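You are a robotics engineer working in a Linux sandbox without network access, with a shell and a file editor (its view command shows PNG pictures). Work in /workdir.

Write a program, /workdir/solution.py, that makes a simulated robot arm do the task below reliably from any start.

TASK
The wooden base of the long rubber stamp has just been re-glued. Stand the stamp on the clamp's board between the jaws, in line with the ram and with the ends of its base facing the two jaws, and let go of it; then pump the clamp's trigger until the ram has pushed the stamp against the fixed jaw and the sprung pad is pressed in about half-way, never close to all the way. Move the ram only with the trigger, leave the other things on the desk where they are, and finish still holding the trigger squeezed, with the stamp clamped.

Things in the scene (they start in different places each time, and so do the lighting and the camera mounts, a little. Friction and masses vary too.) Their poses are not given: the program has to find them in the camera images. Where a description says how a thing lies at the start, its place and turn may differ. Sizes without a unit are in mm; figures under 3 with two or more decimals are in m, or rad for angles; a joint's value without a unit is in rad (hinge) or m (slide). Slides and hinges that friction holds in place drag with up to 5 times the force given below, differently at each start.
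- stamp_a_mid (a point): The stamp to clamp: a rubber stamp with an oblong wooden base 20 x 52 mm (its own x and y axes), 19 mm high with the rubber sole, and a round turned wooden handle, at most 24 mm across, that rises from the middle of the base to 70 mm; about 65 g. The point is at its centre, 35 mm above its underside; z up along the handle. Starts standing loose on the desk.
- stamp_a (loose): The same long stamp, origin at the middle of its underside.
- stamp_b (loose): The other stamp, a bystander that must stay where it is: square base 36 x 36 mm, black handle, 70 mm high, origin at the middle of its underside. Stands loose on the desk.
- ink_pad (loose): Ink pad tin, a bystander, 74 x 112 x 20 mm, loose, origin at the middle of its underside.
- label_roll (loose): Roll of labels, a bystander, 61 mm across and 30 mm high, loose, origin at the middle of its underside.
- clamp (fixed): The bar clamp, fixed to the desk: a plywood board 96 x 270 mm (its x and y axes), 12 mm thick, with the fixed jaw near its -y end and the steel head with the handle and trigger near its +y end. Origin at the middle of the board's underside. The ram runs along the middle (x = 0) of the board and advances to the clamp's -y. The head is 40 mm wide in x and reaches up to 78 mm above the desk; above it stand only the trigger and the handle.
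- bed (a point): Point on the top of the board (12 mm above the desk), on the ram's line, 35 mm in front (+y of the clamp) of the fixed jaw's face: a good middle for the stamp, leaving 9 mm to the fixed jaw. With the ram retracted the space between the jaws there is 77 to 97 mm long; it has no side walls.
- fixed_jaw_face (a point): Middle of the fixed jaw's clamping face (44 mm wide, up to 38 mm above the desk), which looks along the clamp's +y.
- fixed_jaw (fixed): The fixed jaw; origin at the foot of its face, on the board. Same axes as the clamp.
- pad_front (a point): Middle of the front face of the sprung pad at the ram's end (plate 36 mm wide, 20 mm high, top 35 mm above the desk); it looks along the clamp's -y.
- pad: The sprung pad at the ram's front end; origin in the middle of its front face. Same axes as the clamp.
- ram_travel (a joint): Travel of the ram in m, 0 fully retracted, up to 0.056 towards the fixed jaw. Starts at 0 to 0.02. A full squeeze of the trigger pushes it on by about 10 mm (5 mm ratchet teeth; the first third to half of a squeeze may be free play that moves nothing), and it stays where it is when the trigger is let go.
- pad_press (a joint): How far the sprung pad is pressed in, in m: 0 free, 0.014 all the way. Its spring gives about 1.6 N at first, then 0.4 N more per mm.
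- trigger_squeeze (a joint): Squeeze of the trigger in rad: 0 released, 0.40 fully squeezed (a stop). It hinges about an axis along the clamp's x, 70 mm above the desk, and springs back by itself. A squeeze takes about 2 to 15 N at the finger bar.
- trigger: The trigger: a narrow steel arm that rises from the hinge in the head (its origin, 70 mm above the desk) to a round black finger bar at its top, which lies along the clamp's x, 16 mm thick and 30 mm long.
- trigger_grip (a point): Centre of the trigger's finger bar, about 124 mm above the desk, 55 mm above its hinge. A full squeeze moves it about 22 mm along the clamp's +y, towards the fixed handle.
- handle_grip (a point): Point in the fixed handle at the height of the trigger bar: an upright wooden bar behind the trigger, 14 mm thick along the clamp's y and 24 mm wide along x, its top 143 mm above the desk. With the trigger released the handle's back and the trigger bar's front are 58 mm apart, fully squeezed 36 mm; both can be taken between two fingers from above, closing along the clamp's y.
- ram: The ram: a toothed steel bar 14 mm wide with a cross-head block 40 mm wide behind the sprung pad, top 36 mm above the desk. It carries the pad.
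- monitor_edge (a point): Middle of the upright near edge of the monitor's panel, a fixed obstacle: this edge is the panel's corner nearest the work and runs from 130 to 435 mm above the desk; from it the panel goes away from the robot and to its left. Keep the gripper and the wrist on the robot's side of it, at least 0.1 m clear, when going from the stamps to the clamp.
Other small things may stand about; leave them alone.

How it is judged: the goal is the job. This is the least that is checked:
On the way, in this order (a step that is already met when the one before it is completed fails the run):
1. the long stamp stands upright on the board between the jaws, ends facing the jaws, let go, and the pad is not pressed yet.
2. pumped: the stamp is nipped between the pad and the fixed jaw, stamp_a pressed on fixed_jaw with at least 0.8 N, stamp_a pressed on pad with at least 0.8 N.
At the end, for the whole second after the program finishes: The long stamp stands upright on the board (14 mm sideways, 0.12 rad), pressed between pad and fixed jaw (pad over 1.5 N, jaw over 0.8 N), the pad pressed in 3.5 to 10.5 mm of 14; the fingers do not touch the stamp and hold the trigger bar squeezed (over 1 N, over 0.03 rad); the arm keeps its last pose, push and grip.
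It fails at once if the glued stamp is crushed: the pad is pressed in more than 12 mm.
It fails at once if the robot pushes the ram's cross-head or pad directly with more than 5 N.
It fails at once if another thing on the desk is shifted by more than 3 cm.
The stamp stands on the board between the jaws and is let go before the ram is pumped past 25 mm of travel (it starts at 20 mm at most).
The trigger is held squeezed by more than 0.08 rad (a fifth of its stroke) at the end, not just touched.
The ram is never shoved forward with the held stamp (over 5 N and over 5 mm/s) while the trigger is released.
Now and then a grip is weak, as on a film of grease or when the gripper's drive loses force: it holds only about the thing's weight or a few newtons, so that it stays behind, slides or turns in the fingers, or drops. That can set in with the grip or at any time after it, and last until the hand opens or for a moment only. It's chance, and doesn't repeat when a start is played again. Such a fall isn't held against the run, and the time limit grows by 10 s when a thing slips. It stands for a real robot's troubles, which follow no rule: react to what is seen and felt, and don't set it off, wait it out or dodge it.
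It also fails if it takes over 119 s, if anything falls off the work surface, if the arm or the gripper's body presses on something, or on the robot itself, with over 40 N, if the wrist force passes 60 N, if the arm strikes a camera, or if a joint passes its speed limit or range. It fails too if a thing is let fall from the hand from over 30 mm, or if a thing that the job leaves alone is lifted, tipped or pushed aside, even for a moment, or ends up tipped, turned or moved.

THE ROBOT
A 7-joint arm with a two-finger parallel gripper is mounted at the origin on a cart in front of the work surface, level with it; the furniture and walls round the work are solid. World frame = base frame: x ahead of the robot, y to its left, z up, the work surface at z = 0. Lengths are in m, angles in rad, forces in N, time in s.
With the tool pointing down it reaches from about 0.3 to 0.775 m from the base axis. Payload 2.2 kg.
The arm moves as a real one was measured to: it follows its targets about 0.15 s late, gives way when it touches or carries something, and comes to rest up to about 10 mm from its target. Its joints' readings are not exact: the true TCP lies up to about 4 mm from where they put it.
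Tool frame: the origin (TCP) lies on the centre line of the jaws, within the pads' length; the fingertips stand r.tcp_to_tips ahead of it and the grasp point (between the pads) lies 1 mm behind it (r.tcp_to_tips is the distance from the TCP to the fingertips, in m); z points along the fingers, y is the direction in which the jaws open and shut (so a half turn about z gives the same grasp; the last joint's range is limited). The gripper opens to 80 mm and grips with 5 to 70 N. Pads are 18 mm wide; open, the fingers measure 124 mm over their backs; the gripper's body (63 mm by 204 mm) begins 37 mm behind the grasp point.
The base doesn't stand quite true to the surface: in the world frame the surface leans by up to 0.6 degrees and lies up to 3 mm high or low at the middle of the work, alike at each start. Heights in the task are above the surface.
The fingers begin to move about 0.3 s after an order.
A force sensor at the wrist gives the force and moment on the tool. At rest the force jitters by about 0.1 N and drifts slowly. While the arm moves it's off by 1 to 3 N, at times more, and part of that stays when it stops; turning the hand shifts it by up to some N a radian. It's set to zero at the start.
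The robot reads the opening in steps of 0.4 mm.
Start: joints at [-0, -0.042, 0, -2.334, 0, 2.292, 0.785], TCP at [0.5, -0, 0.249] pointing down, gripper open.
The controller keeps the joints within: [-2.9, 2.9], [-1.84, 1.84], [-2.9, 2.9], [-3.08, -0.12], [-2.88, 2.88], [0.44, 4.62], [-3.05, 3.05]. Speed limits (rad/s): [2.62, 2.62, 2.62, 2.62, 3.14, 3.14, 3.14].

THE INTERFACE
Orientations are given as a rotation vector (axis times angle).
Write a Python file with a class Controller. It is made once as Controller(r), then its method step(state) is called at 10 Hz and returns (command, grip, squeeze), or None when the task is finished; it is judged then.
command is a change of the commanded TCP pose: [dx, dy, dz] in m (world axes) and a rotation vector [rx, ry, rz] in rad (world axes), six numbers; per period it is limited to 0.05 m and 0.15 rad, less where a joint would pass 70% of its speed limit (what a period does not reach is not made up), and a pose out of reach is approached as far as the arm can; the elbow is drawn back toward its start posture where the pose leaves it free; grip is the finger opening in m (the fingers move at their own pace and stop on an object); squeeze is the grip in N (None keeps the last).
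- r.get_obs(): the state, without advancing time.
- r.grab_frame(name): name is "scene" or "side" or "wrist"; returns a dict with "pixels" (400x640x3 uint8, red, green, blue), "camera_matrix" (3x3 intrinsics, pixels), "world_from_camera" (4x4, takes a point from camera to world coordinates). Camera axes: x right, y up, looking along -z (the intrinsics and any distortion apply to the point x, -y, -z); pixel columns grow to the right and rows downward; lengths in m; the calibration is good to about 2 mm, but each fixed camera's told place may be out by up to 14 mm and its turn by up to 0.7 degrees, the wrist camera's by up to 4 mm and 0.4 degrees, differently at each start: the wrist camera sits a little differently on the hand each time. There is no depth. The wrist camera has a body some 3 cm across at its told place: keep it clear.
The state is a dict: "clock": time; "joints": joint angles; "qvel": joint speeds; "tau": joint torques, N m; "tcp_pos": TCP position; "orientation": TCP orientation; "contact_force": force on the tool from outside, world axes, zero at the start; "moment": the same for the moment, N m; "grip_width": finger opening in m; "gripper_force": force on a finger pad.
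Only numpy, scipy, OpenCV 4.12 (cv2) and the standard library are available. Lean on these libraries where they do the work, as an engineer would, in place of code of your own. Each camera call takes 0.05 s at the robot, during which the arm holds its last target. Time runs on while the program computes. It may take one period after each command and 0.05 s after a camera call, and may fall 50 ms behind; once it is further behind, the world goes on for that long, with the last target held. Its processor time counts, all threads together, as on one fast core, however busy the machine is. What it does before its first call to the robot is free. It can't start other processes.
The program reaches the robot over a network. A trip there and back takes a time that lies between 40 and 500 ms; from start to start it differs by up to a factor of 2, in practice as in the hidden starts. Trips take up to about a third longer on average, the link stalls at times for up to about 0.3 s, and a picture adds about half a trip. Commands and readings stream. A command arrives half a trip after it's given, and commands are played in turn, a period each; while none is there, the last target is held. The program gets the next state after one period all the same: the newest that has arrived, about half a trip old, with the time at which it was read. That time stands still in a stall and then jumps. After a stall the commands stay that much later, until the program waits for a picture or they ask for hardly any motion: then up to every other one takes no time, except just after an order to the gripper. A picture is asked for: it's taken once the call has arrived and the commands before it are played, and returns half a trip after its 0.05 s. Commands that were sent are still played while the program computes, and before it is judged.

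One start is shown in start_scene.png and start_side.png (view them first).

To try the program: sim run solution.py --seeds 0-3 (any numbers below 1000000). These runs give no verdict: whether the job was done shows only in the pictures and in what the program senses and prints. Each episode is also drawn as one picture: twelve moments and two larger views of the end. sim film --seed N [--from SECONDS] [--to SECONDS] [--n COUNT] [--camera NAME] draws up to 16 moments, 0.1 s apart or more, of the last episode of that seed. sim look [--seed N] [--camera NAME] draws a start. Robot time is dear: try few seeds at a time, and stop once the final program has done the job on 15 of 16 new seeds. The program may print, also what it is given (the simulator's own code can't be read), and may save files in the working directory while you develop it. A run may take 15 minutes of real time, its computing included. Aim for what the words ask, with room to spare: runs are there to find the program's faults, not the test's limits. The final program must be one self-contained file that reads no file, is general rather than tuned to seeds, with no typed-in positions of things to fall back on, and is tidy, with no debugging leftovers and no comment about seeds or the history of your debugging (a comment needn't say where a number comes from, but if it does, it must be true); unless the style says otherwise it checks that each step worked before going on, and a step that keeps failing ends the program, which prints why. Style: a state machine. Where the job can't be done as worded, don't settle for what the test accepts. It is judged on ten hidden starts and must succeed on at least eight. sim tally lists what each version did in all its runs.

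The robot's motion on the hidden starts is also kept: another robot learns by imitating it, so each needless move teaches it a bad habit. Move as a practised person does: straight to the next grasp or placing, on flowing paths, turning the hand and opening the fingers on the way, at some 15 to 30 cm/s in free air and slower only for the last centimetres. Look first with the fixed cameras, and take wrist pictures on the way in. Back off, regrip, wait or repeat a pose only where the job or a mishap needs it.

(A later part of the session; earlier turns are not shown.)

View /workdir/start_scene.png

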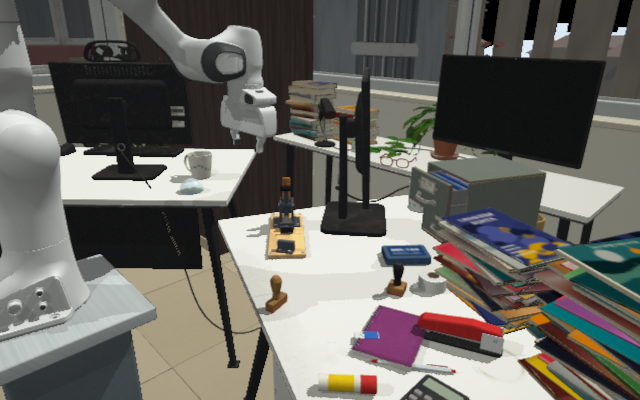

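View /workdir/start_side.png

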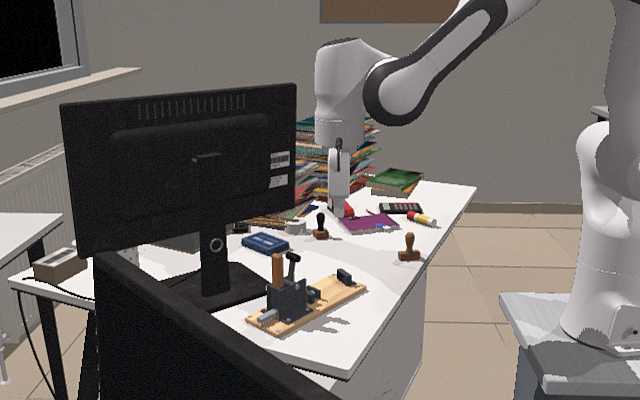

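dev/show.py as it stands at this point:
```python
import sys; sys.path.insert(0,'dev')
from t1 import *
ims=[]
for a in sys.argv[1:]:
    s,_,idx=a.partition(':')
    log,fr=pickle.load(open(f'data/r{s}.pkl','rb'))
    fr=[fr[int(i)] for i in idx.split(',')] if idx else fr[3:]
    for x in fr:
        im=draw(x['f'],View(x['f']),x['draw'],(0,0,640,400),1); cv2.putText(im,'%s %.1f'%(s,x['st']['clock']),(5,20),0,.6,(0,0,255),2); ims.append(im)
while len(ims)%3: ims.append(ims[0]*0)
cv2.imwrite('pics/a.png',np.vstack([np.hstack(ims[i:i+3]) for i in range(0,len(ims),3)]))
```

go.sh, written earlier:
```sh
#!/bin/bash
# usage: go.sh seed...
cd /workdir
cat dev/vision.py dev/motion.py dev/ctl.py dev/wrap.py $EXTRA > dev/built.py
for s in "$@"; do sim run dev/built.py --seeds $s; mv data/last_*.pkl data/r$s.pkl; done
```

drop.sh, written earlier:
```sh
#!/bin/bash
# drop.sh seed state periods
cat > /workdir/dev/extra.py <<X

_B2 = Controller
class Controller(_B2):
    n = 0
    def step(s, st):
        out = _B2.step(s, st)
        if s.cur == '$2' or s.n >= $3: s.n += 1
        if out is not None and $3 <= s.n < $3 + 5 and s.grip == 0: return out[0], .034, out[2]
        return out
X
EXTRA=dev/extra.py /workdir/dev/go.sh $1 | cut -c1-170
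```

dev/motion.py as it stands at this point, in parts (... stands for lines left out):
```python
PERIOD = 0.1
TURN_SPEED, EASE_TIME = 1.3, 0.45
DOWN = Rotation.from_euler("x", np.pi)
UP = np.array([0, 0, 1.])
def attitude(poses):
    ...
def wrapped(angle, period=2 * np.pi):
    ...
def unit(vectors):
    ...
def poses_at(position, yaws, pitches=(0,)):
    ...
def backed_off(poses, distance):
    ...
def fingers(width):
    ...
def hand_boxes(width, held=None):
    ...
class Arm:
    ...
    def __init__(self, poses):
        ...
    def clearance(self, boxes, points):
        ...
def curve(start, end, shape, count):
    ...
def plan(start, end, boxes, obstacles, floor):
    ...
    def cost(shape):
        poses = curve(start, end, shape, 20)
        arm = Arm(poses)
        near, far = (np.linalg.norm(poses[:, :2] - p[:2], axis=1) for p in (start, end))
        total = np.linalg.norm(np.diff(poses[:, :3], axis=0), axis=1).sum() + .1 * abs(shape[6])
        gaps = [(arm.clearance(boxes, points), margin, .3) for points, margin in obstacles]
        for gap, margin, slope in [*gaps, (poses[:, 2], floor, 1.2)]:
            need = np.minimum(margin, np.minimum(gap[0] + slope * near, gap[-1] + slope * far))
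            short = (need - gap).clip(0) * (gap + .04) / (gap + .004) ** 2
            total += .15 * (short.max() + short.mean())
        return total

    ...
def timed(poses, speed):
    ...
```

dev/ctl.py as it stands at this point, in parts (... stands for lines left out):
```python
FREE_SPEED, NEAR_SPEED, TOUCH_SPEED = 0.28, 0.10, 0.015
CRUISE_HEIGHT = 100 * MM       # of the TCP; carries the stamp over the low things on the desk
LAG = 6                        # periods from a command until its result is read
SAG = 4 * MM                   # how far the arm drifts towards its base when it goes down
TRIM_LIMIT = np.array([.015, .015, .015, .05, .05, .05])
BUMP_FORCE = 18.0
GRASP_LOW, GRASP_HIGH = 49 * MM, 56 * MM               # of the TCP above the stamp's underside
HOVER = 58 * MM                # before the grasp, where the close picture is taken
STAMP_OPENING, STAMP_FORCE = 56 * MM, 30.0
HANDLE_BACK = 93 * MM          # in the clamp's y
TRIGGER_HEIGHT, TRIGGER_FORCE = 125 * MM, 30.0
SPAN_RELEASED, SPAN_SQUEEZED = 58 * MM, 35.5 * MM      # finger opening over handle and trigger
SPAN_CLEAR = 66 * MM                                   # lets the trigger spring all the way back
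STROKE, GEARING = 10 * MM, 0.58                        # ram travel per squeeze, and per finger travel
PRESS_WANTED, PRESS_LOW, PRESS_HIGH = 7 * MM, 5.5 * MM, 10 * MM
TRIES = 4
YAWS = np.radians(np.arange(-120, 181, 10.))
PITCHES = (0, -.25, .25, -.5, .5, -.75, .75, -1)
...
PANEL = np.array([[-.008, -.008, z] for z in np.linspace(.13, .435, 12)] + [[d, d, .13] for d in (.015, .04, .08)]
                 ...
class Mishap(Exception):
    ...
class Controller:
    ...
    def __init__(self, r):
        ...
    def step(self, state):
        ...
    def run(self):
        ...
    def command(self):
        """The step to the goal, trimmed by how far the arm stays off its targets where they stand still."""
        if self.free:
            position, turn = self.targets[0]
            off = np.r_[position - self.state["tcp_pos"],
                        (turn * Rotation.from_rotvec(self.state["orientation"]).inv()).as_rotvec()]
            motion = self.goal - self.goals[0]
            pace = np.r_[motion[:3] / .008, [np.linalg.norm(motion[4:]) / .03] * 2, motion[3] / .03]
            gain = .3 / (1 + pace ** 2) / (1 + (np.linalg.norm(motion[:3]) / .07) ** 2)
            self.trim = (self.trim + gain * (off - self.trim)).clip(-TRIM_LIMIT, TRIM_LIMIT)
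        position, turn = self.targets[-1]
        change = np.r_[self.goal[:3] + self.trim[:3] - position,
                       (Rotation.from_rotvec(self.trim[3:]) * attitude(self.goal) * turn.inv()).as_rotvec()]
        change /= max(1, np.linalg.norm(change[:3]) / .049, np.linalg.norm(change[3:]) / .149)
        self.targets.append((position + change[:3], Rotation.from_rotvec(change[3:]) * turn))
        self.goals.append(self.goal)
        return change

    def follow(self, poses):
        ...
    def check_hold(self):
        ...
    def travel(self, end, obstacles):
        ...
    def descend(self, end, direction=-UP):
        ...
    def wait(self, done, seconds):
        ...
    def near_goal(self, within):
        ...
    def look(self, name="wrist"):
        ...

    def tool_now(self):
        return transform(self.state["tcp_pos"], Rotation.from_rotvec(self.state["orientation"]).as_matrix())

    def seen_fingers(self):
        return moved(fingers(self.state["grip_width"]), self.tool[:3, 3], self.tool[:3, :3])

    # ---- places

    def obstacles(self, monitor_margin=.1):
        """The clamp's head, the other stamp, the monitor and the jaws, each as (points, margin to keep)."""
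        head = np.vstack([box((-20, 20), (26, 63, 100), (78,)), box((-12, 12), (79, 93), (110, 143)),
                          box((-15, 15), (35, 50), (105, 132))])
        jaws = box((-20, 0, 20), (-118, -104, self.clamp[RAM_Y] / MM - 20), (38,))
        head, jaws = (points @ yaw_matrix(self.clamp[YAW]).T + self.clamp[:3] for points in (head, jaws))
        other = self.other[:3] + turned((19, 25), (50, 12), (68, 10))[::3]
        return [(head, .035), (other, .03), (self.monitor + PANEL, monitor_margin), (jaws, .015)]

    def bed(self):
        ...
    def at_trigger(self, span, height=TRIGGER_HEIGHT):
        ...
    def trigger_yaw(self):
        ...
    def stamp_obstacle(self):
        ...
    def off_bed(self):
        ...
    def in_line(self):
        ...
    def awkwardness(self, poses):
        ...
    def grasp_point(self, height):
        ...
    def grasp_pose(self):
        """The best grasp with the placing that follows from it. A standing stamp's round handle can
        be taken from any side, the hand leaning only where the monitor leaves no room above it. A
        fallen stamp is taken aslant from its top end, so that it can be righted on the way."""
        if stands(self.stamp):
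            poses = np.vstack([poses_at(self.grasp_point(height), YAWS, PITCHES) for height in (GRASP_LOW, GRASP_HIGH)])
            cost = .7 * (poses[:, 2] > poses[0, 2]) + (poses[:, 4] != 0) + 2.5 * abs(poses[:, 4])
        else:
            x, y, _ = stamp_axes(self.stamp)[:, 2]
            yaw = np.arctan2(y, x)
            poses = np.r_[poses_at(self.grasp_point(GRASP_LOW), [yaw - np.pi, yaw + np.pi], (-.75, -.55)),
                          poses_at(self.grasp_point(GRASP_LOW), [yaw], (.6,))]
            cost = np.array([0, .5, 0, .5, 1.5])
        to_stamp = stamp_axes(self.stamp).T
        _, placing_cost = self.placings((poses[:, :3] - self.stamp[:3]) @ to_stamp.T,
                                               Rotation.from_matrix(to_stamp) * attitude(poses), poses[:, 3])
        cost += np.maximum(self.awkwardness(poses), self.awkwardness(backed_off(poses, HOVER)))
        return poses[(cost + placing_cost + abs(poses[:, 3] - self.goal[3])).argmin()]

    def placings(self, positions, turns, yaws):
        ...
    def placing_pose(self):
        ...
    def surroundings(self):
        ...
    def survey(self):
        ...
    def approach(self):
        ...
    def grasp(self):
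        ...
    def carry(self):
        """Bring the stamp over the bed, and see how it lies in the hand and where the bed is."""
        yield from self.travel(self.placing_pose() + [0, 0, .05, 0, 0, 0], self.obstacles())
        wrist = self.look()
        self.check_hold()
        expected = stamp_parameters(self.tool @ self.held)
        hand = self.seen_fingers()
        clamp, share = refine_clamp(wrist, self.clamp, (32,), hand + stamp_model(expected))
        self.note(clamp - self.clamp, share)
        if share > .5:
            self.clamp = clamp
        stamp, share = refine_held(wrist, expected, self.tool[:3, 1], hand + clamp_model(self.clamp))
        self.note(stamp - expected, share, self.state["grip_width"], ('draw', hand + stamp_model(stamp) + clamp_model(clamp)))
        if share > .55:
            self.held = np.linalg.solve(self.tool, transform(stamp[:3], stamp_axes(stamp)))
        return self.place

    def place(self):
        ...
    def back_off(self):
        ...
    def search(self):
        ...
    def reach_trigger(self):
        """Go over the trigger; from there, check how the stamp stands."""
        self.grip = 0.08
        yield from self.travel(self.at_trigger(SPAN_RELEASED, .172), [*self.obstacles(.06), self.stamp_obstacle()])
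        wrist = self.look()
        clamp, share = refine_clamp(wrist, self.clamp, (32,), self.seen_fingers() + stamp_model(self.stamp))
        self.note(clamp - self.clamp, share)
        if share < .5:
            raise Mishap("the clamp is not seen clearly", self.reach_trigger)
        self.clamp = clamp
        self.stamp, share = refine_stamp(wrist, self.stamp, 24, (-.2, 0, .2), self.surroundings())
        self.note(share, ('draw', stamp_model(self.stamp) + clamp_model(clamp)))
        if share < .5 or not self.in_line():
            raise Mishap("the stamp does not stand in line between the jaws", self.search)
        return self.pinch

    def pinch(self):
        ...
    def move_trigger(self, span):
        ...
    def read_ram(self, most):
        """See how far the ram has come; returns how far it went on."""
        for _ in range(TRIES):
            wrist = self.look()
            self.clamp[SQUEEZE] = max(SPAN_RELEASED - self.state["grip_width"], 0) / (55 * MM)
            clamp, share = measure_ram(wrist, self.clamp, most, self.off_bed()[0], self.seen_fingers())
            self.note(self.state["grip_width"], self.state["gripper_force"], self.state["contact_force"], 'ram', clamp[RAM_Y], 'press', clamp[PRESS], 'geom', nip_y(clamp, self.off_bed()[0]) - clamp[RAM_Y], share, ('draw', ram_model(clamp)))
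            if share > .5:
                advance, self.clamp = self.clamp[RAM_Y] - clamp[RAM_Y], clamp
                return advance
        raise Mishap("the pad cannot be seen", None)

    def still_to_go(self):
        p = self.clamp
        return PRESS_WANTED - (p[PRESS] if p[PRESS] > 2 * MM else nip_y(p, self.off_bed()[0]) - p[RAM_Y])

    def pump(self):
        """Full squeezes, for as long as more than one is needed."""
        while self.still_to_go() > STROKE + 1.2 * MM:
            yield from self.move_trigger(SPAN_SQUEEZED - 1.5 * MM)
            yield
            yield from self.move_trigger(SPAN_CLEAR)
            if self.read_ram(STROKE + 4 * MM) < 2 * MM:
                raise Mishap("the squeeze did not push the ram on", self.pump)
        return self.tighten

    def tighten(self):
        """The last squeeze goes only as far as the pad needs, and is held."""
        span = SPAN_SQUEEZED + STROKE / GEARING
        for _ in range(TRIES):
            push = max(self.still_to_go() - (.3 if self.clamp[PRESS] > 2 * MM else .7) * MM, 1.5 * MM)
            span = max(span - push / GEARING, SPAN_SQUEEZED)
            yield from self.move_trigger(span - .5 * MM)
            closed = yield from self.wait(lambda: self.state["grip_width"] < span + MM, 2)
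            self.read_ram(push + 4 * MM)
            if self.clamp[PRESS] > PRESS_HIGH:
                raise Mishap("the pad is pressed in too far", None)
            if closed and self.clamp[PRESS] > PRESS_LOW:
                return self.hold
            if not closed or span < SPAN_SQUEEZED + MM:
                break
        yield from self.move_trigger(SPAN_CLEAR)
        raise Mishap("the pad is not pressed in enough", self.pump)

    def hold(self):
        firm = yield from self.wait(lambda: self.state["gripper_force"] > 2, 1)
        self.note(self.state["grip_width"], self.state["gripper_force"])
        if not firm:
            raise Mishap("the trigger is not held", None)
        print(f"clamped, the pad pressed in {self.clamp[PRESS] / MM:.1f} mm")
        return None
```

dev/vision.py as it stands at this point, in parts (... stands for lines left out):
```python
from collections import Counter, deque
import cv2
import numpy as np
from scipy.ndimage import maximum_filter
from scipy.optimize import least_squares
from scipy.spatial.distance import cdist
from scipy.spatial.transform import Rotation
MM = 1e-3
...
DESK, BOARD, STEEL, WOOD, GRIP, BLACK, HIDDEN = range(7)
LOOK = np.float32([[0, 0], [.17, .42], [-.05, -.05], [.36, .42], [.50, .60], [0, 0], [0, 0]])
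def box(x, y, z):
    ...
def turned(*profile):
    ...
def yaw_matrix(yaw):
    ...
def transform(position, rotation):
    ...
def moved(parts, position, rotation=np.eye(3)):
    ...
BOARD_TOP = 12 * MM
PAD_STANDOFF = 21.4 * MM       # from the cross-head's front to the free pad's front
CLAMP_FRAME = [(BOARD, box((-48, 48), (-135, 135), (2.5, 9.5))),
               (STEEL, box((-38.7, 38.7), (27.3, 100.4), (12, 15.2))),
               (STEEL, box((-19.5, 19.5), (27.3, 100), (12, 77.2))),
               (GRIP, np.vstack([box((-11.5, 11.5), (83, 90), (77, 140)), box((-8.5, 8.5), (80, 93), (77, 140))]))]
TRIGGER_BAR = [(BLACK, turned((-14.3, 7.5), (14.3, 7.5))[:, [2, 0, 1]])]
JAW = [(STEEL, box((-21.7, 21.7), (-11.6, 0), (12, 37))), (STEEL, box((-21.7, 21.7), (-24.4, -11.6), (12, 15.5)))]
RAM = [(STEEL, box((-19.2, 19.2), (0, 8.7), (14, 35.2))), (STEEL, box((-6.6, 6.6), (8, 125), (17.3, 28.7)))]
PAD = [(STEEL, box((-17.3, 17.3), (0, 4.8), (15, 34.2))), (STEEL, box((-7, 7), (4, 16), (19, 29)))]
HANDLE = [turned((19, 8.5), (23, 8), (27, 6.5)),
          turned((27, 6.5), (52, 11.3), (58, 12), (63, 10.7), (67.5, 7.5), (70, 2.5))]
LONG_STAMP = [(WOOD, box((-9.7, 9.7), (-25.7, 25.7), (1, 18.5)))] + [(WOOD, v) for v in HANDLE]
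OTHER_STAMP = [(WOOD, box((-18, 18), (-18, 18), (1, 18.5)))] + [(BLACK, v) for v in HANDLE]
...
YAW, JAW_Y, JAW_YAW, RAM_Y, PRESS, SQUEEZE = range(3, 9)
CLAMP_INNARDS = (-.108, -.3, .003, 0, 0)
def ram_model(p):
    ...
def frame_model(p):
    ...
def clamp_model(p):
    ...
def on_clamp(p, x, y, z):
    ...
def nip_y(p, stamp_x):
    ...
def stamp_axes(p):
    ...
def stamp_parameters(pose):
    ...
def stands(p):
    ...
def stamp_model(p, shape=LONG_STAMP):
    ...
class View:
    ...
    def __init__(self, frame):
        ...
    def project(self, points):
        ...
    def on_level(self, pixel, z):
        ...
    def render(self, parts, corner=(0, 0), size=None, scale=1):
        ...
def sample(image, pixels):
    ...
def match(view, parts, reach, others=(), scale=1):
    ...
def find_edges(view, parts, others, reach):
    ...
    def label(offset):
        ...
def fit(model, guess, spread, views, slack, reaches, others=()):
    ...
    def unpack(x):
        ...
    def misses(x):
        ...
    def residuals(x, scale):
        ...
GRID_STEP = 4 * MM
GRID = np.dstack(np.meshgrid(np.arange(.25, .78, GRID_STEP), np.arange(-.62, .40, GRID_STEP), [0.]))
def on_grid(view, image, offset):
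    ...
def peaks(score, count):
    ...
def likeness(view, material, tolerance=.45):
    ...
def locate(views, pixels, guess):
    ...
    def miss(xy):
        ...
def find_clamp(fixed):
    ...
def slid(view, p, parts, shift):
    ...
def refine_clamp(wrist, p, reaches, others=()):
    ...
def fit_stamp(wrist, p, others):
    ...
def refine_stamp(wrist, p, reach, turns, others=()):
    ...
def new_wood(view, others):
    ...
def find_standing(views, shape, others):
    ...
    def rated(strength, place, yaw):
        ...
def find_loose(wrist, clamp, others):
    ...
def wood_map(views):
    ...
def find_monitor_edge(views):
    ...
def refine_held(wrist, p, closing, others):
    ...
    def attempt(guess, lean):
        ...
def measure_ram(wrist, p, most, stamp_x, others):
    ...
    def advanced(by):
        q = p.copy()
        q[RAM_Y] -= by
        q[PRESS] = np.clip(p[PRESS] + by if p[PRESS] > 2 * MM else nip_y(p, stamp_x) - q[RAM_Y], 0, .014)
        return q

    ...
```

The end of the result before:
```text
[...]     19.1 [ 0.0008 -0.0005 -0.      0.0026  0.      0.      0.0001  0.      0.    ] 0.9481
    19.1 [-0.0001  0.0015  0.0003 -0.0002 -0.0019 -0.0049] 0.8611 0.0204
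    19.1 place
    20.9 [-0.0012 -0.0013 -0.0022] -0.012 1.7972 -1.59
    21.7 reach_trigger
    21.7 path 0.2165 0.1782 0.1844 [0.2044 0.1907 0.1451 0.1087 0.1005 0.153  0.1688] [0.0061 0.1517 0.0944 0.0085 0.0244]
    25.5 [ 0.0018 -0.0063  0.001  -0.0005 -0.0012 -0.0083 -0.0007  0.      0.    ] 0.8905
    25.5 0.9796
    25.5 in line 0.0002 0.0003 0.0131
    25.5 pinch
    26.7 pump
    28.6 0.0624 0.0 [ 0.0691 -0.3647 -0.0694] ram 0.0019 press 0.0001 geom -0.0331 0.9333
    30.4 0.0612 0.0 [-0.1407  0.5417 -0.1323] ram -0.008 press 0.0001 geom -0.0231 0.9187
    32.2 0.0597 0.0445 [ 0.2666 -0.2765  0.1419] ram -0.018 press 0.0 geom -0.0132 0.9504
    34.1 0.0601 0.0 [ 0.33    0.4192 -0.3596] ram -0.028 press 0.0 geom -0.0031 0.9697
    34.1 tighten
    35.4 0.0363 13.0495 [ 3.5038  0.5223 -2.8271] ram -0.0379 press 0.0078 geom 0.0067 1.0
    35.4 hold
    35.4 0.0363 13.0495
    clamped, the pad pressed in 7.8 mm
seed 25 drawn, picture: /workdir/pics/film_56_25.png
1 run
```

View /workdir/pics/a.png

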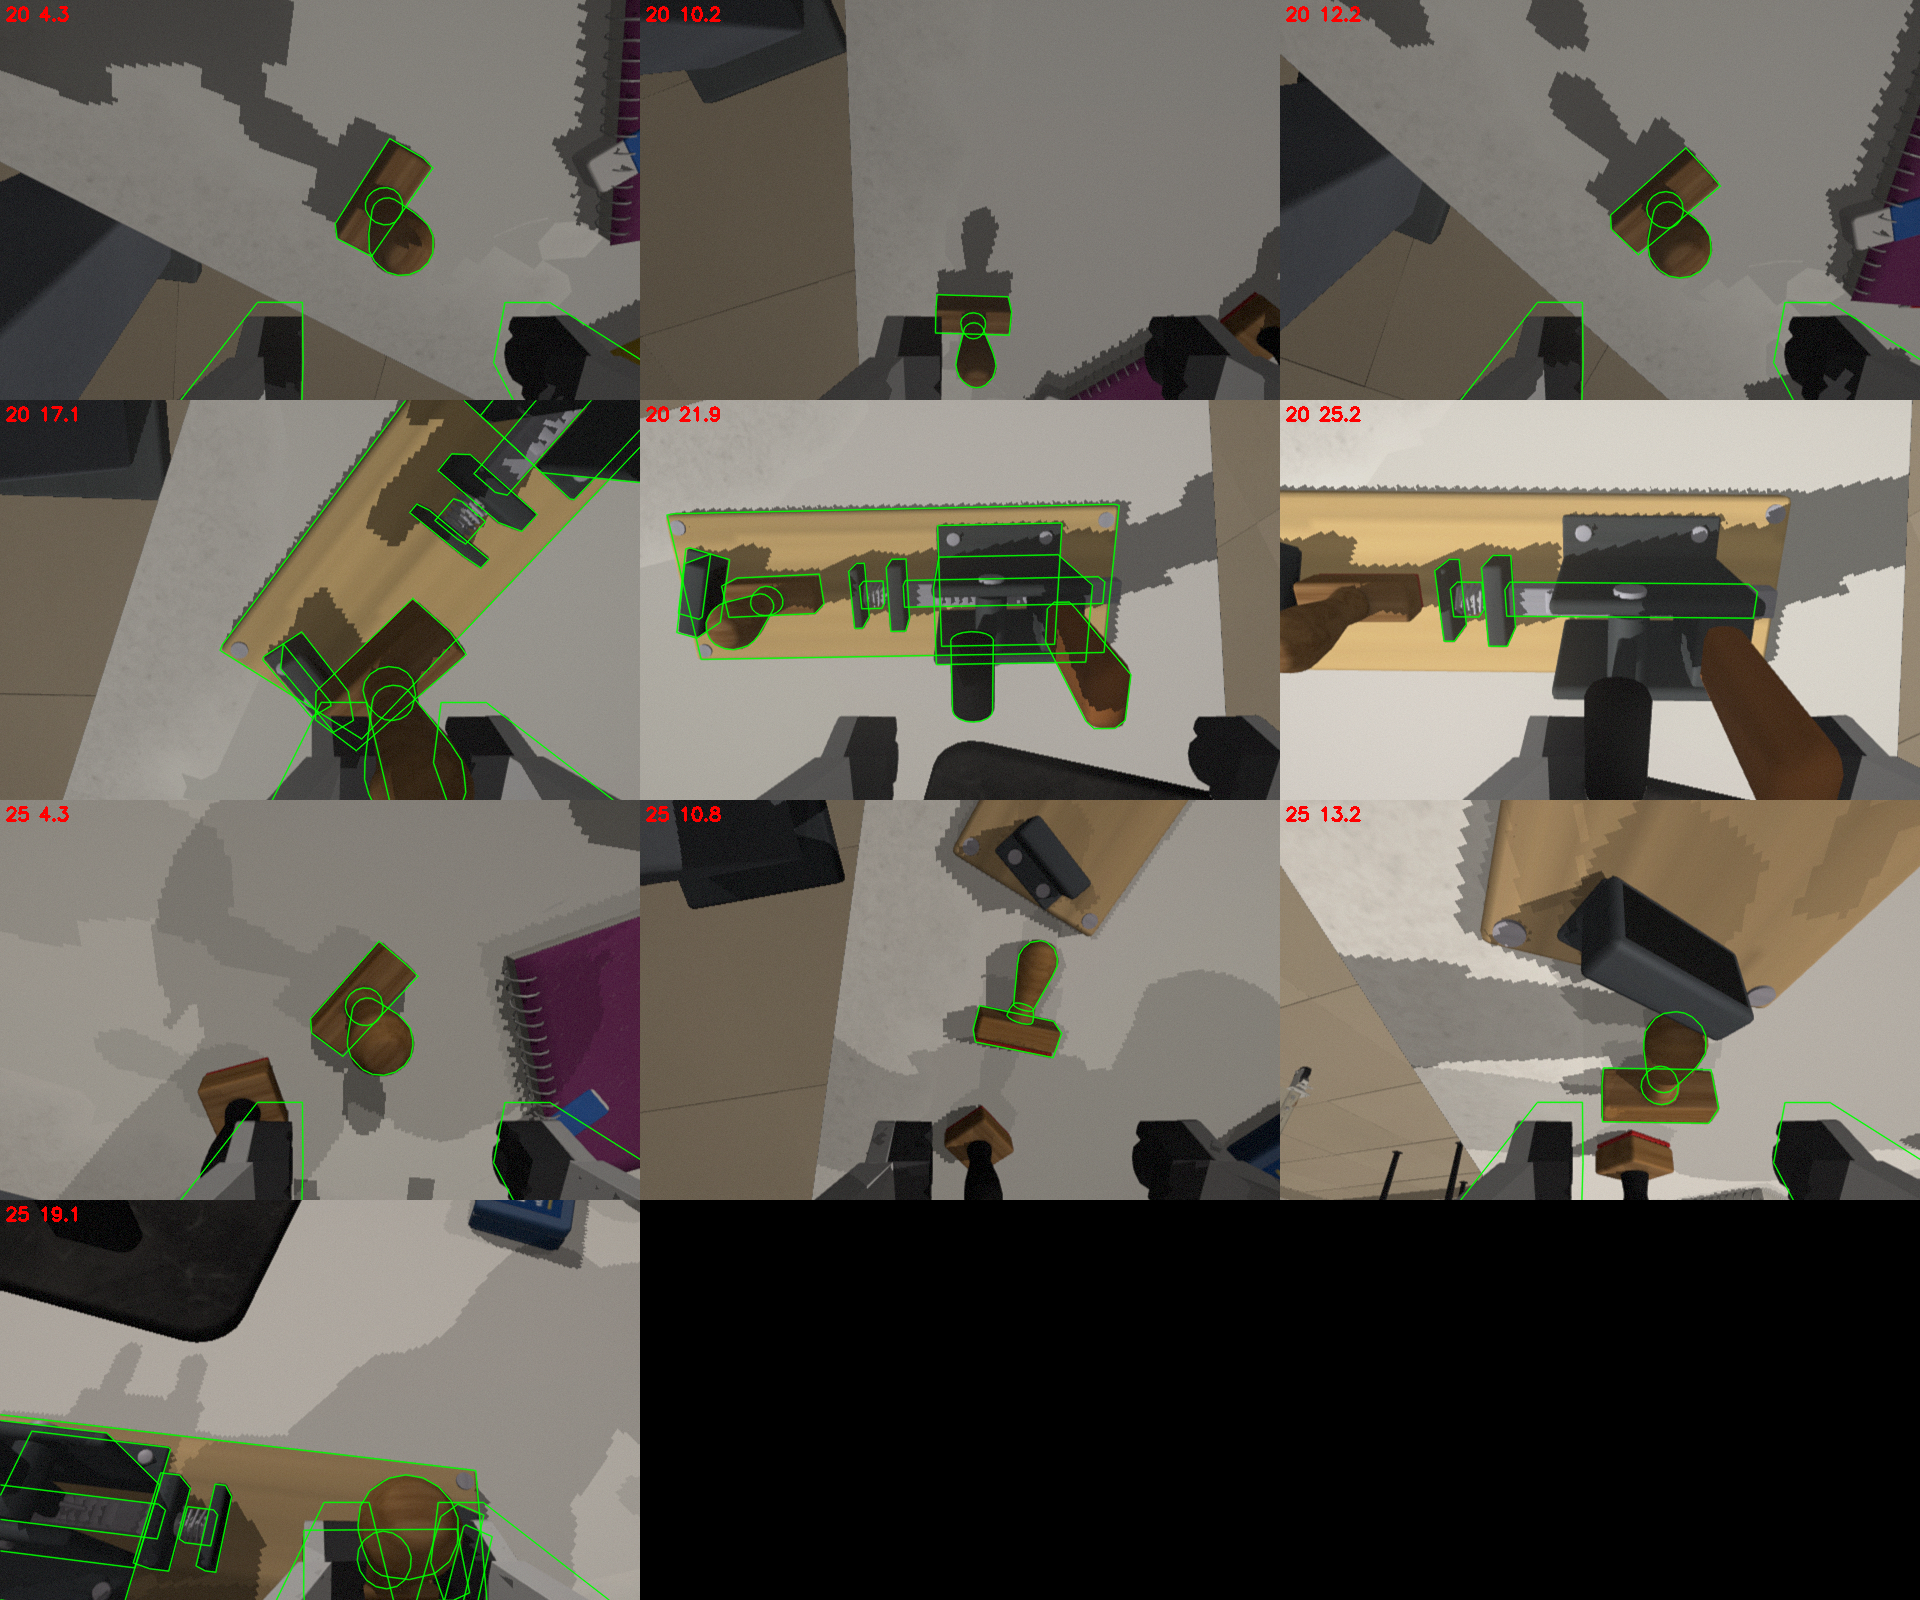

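```bash
cd /workdir; python3 - <<'E'
def rep(s,a,b):
    assert s.count(a)==1,(a,s.count(a)); return s.replace(a,b)
s=open('dev/motion.py').read()
s=rep(s,"floor, 1.2)","floor, 2)")
open('dev/motion.py','w').write(s)
s=open('dev/ctl.py').read()
a=s.index('SPAN_RELEASED, SPAN_SQUEEZED ='); b=s.index('TRIES = 4')
s=s[:a]+'''# Spans are finger openings over the handle and the trigger.
SPAN_CLEAR = 66 * MM           # lets the trigger spring all the way back
SPAN_RELEASED = 58 * MM
SPAN_BITE = 54.5 * MM          # where the ram begins to move
SPAN_HELD = 52 * MM            # the widest that counts as squeezed
SPAN_SQUEEZED = 35.5 * MM
STROKE, GEARING = 10 * MM, 0.55                        # ram travel per squeeze, and per finger travel
PRESS_LOW, PRESS_WANTED, PRESS_HIGH = 5 * MM, 7 * MM, 10.5 * MM
'''+s[b:]
s=rep(s,"gain = .3 /","gain = .25 /")
s=rep(s,"(head, .035)","(head, .032)")
s=rep(s,"SPAN_RELEASED, .172)","SPAN_RELEASED, .18)")
s=rep(s,"[yaw], (.6,))]","[yaw], (.6, .4))]"); s=rep(s,"[0, .5, 0, .5, 1.5]","[0, .5, 0, .5, 1.5, 2]")
s=rep(s,'''        clamp, share = refine_clamp(wrist, self.clamp, (32,), hand + stamp_model(expected))
        self.note(clamp - self.clamp, share)
        if share > .5:
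            self.clamp = clamp
''','''        self.check_clamp(wrist, hand + stamp_model(expected), self.carry)
''')
s=rep(s,"stamp_model(stamp) + clamp_model(clamp)))\n        if share > .55:","stamp_model(stamp) + clamp_model(self.clamp)))\n        if share > .55:")
s=rep(s,'''transform(stamp[:3], stamp_axes(stamp)))
        return self.place''','''transform(stamp[:3], stamp_axes(stamp)))
        if np.linalg.norm(self.placing_pose()[3:] - self.goal[3:]) > .3:
            raise Mishap("the stamp has turned in the fingers", self.carry)
        return self.place''')
s=rep(s,'''        clamp, share = refine_clamp(wrist, self.clamp, (32,), self.seen_fingers() + stamp_model(self.stamp))
        self.note(clamp - self.clamp, share)
        if share < .5:
            raise Mishap("the clamp is not seen clearly", self.reach_trigger)
        self.clamp = clamp
''','''        self.check_clamp(wrist, self.seen_fingers() + stamp_model(self.stamp), self.reach_trigger)
''')
s=rep(s,"stamp_model(self.stamp) + clamp_model(clamp)))","stamp_model(self.stamp) + clamp_model(self.clamp)))")
s=rep(s,"    # ---- places\n",'''    def check_clamp(self, wrist, others, remedy):
        """Bring the clamp's parameters up to date from a wrist view."""
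        for reaches in ((32,), (96, 32)):
            clamp, share = refine_clamp(wrist, self.clamp, reaches, others)
            self.note(clamp - self.clamp, share)
            if share > .55:
                self.clamp = clamp
                return
        raise Mishap("the clamp is not seen clearly", remedy)

    # ---- places
''')
a=s.index('    def pump(self)')
s=s[:a]+'''    def pump(self):
        """Full squeezes, for as long as one cannot press the pad in far."""
        while self.still_to_go() > STROKE + 4 * MM:
            yield from self.move_trigger(SPAN_SQUEEZED - 1.5 * MM)
            yield
            yield from self.move_trigger(SPAN_CLEAR)
            if self.read_ram(STROKE + 4 * MM) < 2 * MM:
                raise Mishap("the squeeze did not push the ram on", self.pump)
        return self.tighten

    def tighten(self):
        """Squeeze only as far as the pad needs, and look at it before letting the trigger go again."""
        span, advance, closed = SPAN_BITE, 0, True
        while closed and span > SPAN_SQUEEZED:
            push = self.still_to_go()
            span = np.clip(span - push / GEARING, SPAN_SQUEEZED, SPAN_HELD)
            yield from self.move_trigger(span - .5 * MM)
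            closed = yield from self.wait(lambda: self.state["grip_width"] < span + MM, 2)
            advance += self.read_ram(np.clip(push, 0, STROKE) + 4 * MM)
            if self.clamp[PRESS] > PRESS_HIGH:
                raise Mishap("the pad is pressed in too far", None)
            if closed and self.clamp[PRESS] > PRESS_LOW:
                return self.hold
            if push < MM:
                break
        yield from self.move_trigger(SPAN_CLEAR)
        if not closed or advance < 2 * MM or self.still_to_go() < MM:
            raise Mishap("the squeeze did not press the pad in", self.tighten)
        return self.tighten

    def hold(self):
        firm = yield from self.wait(
            lambda: self.state["gripper_force"] > 1.5 and self.state["grip_width"] < SPAN_HELD + MM, 1)
        self.note(self.state["grip_width"], self.state["gripper_force"])
        if not firm:
            yield from self.move_trigger(SPAN_CLEAR)
            raise Mishap("the trigger is not held", self.tighten)
        print(f"clamped: pad pressed in {self.clamp[PRESS] / MM:.1f} mm, "
              f"trigger held at {self.clamp[SQUEEZE]:.2f} rad with {self.state['gripper_force']:.0f} N")
        return None
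'''
s=rep(s,'''        p = self.clamp
        return PRESS_WANTED - (p[PRESS] if p[PRESS] > 2 * MM else nip_y(p, self.off_bed()[0]) - p[RAM_Y])''','''        """The ram's travel to the wanted press: from the pad once it gives, before that from the gap."""
        p = self.clamp
        if p[PRESS] > MM:
            return PRESS_WANTED - p[PRESS]
        beyond_nip = nip_y(p, self.off_bed()[0]) - p[RAM_Y]
        if beyond_nip > 6 * MM:
            raise Mishap("the pad does not meet the stamp", None)
        return PRESS_WANTED - min(beyond_nip, 0)''')
s=rep(s,'''            if push < MM:
                break
''','')
s=rep(s," or self.still_to_go() < MM:",":")
open('dev/ctl.py','w').write(s)
s=open('dev/vision.py').read()
s=rep(s,"if p[PRESS] > 2 * MM else","if p[PRESS] > MM else")
open('dev/vision.py','w').write(s)
E
cat > dev/turn.py <<'E'

_B2 = Controller
class Controller(_B2):
    done = False
    def carry(s):
        if not s.done:
            s.done = True
            s.held = s.held @ transform([0, 0, .008], yaw_matrix(.6))
        return (yield from _B2.carry(s))
E
EXTRA=dev/turn.py dev/go.sh 27 | cut -c1-170;  dev/drop.sh 29 carry 18; dev/drop.sh 30 carry 11;  python3 dev/show.py 27:4,5,6 29:4,5,6 30:4,5,6
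```

View /workdir/pics/a.png

```text
seed 27: ran (29.97 s, 1.77 s of it while the program computed)
  peaks (forces smoothed over 0.04 s; joint_speed as a share of its limit): {'wrist_N': 11.37, 'joint_speed': 0.44}
  printed:
    0.0 survey
    1.2 [ 0.4821 -0.1106  0.     -0.7253] [ 0.494  -0.1175 -0.0007 -0.7175 -0.1088 -0.3127  0.0079  0.      0.    ] 0.8976
    1.2 [ 0.614 -0.296  0.   ] [ 0.5383 -0.4458] 1.677 [ 0.429  -0.4265  0.      0.      0.      0.    ] 1.5852
    1.2 approach
    1.2 path 0.4778 0.4548 0.2484 [0.196  0.1858 0.1599 0.1196 0.1004 0.1053 0.1124] [0.0874 0.0723 0.1001 0.1055]
    5.5 [ 0.4313 -0.4256 -0.0021 -0.1476  0.      0.    ] 0.8899 [ 0.429  -0.4265  0.107   2.2689  0.      0.    ]
    5.5 grasp
    7.9 [ 0.0017 -0.001   0.0016] 0.0212
    7.9 carry
    7.9 path 0.3261 0.2583 0.1339 [0.11   0.1081 0.1015 0.1021 0.1109 0.1156 0.1012] [0.0461 0.0466 0.1005 0.0225]
    10.4 [ 0.002   0.0023  0.0007 -0.0022  0.0011 -0.0087 -0.0002  0.      0.    ] 0.7733
    10.4 [ 0.0036 -0.0015 -0.0071 -0.6632  0.0467 -0.1148] 0.9059 0.0212
    carry: the stamp has turned in the fingers; going to carry
    10.4 carry
    10.4 path 0.0096 0.0096 0.1115 [0.1012 0.0993 0.0955 0.096  0.1028 0.1061 0.105 ] [0.0315 0.202  0.0949 0.014 ]
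    12.7 [ 0.0003  0.0022  0.0003  0.0021  0.0004  0.0027 -0.0005  0.      0.    ] 0.8432
    12.7 [ 0.0002 -0.0001 -0.0004  0.0024  0.0012 -0.0042] 0.8966 0.0212
    12.7 place
    14.5 [ 0.0008 -0.0007 -0.0008] -0.012 2.9185 -1.0905
    15.3 reach_trigger
    15.3 path 0.2306 0.1818 0.2 [0.1051 0.0968 0.1145 0.1335 0.1545 0.1642 0.1659] [0.0249 0.2379 0.0952 0.0172 0.0176]
    17.4 [-0.0001  0.0011 -0.0008 -0.0015  0.0006  0.011  -0.0001  0.      0.    ] 0.8559
    17.4 0.8667
    17.4 in line -0.0018 0.0 0.02
    17.4 pinch
    18.9 pump
    20.9 0.0639 0.0 [-1.57    1.0797  0.1296] ram -0.0024 press 0.0003 geom -0.0258 0.8516
    22.9 0.0601 0.1305 [-1.8017  1.028  -0.4548] ram -0.0123 press 0.0003 geom -0.0159 0.9587
    24.9 0.0605 0.0432 [-1.7376  0.7881 -0.2465] ram -0.0223 press 0.0003 geom -0.006 0.9466
    24.9 tighten
    26.4 0.0355 26.286 [ 1.2205 -0.0729 -3.5494] ram -0.0319 press 0.004 geom 0.0037 0.9925
    27.0 tighten
    28.4 0.0488 12.5322 [ 1.1837  0.058  -2.2521] ram -0.0353 press 0.0071 geom 0.007 1.0
    28.4 hold
    28.4 0.0488 12.5322
    clamped: pad pressed in 7.1 mm, trigger held at 0.17 rad with 13 N
seed 27 drawn, picture: /workdir/pics/film_57_27.png
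1 run
seed 29: ran (27.05 s, 0.9 s of it while the program computed)
  peaks (forces smoothed over 0.04 s; joint_speed as a share of its limit): {'wrist_N': 11.45, 'joint_speed': 0.37}
  printed:
    0.0 survey
    1.4 [ 0.5027 -0.0938  0.     -0.7484] [ 0.4949 -0.1019  0.002  -0.7473 -0.1087 -0.3164  0.0132  0.      0.    ] 0.948
    1.4 [ 0.61  -0.312  0.   ] [ 0.5326 -0.4509] 1.6151 [ 0.3898 -0.3648  0.      2.0944  0.      0.    ] 1.5478
    1.4 approach
    1.4 path 0.4095 0.4062 0.2484 [0.2055 0.1902 0.1495 0.1115 0.1114 0.1326 0.1423] [0.0908 0.0936 0.1066 0.108 ]
    4.8 [ 0.3887 -0.3661 -0.0004  2.165   0.      0.    ] 0.8667 [ 0.3898 -0.3648  0.107   0.8727  0.      0.    ]
    4.8 grasp
    7.1 [ 0.0017 -0.0002  0.0017] 0.0219
    7.1 carry
    7.1 path 0.2603 0.2291 0.1156 [0.144  0.1325 0.1099 0.1014 0.116  0.1222 0.1203] [0.0534 0.0564 0.1008 0.0209]
    9.2 [ 0.0013 -0.0012  0.0018  0.0013  0.0003 -0.0078 -0.0002  0.      0.    ] 0.8075
    9.2 [-0.0009  0.0008  0.0011 -0.0423  0.009  -0.0161] 0.9383 0.0215
    9.2 place
    11.3 [-0.0004  0.0006 -0.003 ] -0.015 3.2537 -2.0285
    12.1 reach_trigger
    12.1 path 0.2292 0.1822 0.206 [0.1198 0.1362 0.1441 0.1578 0.173  0.1784 0.1815] [0.0287 0.2159 0.1198 0.0208 0.0146]
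    14.5 [ 0.0034  0.0003 -0.0017  0.0022 -0.0005  0.0044 -0.0005  0.      0.    ] 0.7661
    14.5 0.7143
    14.5 in line -0.0007 0.0006 0.0445
    14.5 pinch
    15.8 pump
    17.8 0.0631 0.0 [-3.3604 -1.0851  0.4058] ram 0.0019 press 0.0002 geom -0.0324 0.925
    19.8 0.065 0.0 [-3.5154 -0.8727 -0.3673] ram -0.008 press 0.0001 geom -0.0226 0.9256
    21.8 0.0605 0.1126 [-3.6648 -1.4801 -0.1903] ram -0.018 press -0.0001 geom -0.0126 0.9606
    23.9 0.0616 0.1078 [-3.5916 -1.5605 -0.5015] ram -0.0283 press -0.0 geom -0.0024 0.9704
    23.9 tighten
    25.6 0.0374 11.5591 [ 2.6903 -1.8118 -5.4214] ram -0.0377 press 0.0076 geom 0.0071 1.0
    25.6 hold
    25.6 0.0374 11.5591
    clamped: pad pressed in 7.6 mm, trigger held at 0.37 rad with 12 N
seed 29 drawn, picture: /workdir/pics/film_58_29.png
1 run
seed 30: ran (36.16 s, 2.94 s of it while the program computed)
  peaks (forces smoothed over 0.04 s; joint_speed as a share of its limit): {'wrist_N': 49.78, 'joint_speed': 0.71}
  printed:
    0.0 survey
    1.5 [ 0.5373 -0.1586  0.     -0.5834] [ 0.525  -0.1567 -0.0012 -0.5727 -0.1074 -0.3099  0.0065  0.      0.    ] 0.847
    1.5 [ 0.61  -0.296  0.   ] [ 0.4071 -0.4022] 1.4721 [ 0.4313 -0.3329  0.      1.8326  0.      0.    ] 1.6799
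    1.5 approach
    1.5 path 0.3784 0.368 0.2484 [0.1933 0.1817 0.1521 0.1133 0.1004 0.0973 0.0845] [0.0855 0.0629 0.0845 0.0906]
    4.6 [ 0.4329 -0.3383 -0.0027  1.7337  0.      0.    ] 0.6538 [ 0.4313 -0.3329  0.107   1.0472  0.      0.    ]
    4.6 grasp
    6.8 [ 0.0018 -0.0005  0.0017] 0.0219
    6.8 carry
    6.8 path 0.2486 0.1483 0.152 [0.0867 0.091  0.0932 0.0922 0.0816 0.0867 0.0719] [0.0305 0.0197 0.0719 0.0239]
    9.0 [ 0.0035 -0.0016  0.0006  0.0039 -0.0006 -0.0059 -0.0012  0.      0.    ] 0.844
    9.0 [-0.0004  0.0002 -0.0006  0.028   0.0005  0.0006] 0.1826 0.034
    9.0 place
    place: the stamp slipped out; going to search
    9.7 search
    9.7 path 0.0589 0.0589 0.17 [0.0718 0.0729 0.0739 0.0753 0.0767 0.0778 0.0781] [0.0281 0.1404 0.0718 0.0659 0.043 ]
    11.4 [ 0.4162 -0.2011  0.0084  2.4337  0.0359  1.5109] 0.9434
    11.4 in line -0.0715 -0.0246 -0.139
    11.4 approach
    11.4 path 0.1778 0.1692 0.17 [0.0781 0.0917 0.1263 0.1737 0.221  0.2532 0.2642] [0.0565 0.1792 0.0781 0.102 ]
    13.9 [ 0.4203 -0.2036  0.0075  2.4037  0.0097  1.5844] 0.9758 [ 0.363  -0.1533  0.0687  2.41    0.4     0.    ]
    13.9 grasp
    17.0 [ 0.0035 -0.0005  0.0064] 0.02
    17.0 carry
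    17.0 path 0.1713 0.1436 0.1093 [0.2376 0.206  0.1307 0.1048 0.1398 0.1447 0.1342] [0.0239 0.0959 0.1026 0.0172]
    21.6 [ 0.0002  0.0006  0.0013 -0.0041  0.0021 -0.0241  0.0005  0.      0.    ] 0.8664
    21.6 [-0.0034 -0.0007  0.0006  0.0114  0.0059 -0.0073] 0.9524 0.02
    21.6 place
    place: the hand met something; going to back_off
    22.3 back_off
    24.2 carry
    24.2 path 0.0977 0.0872 0.1093 [0.2198 0.2073 0.1897 0.1698 0.1514 0.1384 0.134 ] [0.0188 0.1271 0.134  0.0165]
    25.5 [ 0.0001  0.0004 -0.0004  0.0015  0.0002 -0.0142  0.0001  0.      0.    ] 0.8896
    25.5 [ 0.0007  0.0003 -0.0004  0.0233 -0.0007  0.0015] 0.0952 0.0189
    25.5 place
    place: the hand met something; going to back_off
    27.2 back_off
    29.1 carry
    29.1 path 0.1111 0.0893 0.1158 [0.2166 0.1875 0.1719 0.1644 0.1589 0.1501 0.1342] [0.0188 0.1274 0.1342 0.016 ]
    carry: the hand met something; going to back_off
    29.2 back_off
    31.1 carry
    31.1 path 0.1605 0.1374 0.1122 [0.2647 0.2451 0.2176 0.1876 0.1599 0.1405 0.1342] [0.0188 0.1274 0.1342 0.0189]
    32.8 [-0.0002 -0.0003 -0.0007  0.0001  0.0002  0.0041 -0.      0.      0.    ] 0.9293
    32.8 [ 0.0012 -0.0001  0.0004  0.016  -0.0005  0.0027] 0.1111 0.0185
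    32.8 place
    place: the hand met something; giving up
seed 30 drawn, picture: /workdir/pics/film_59_30.png
1 run
```

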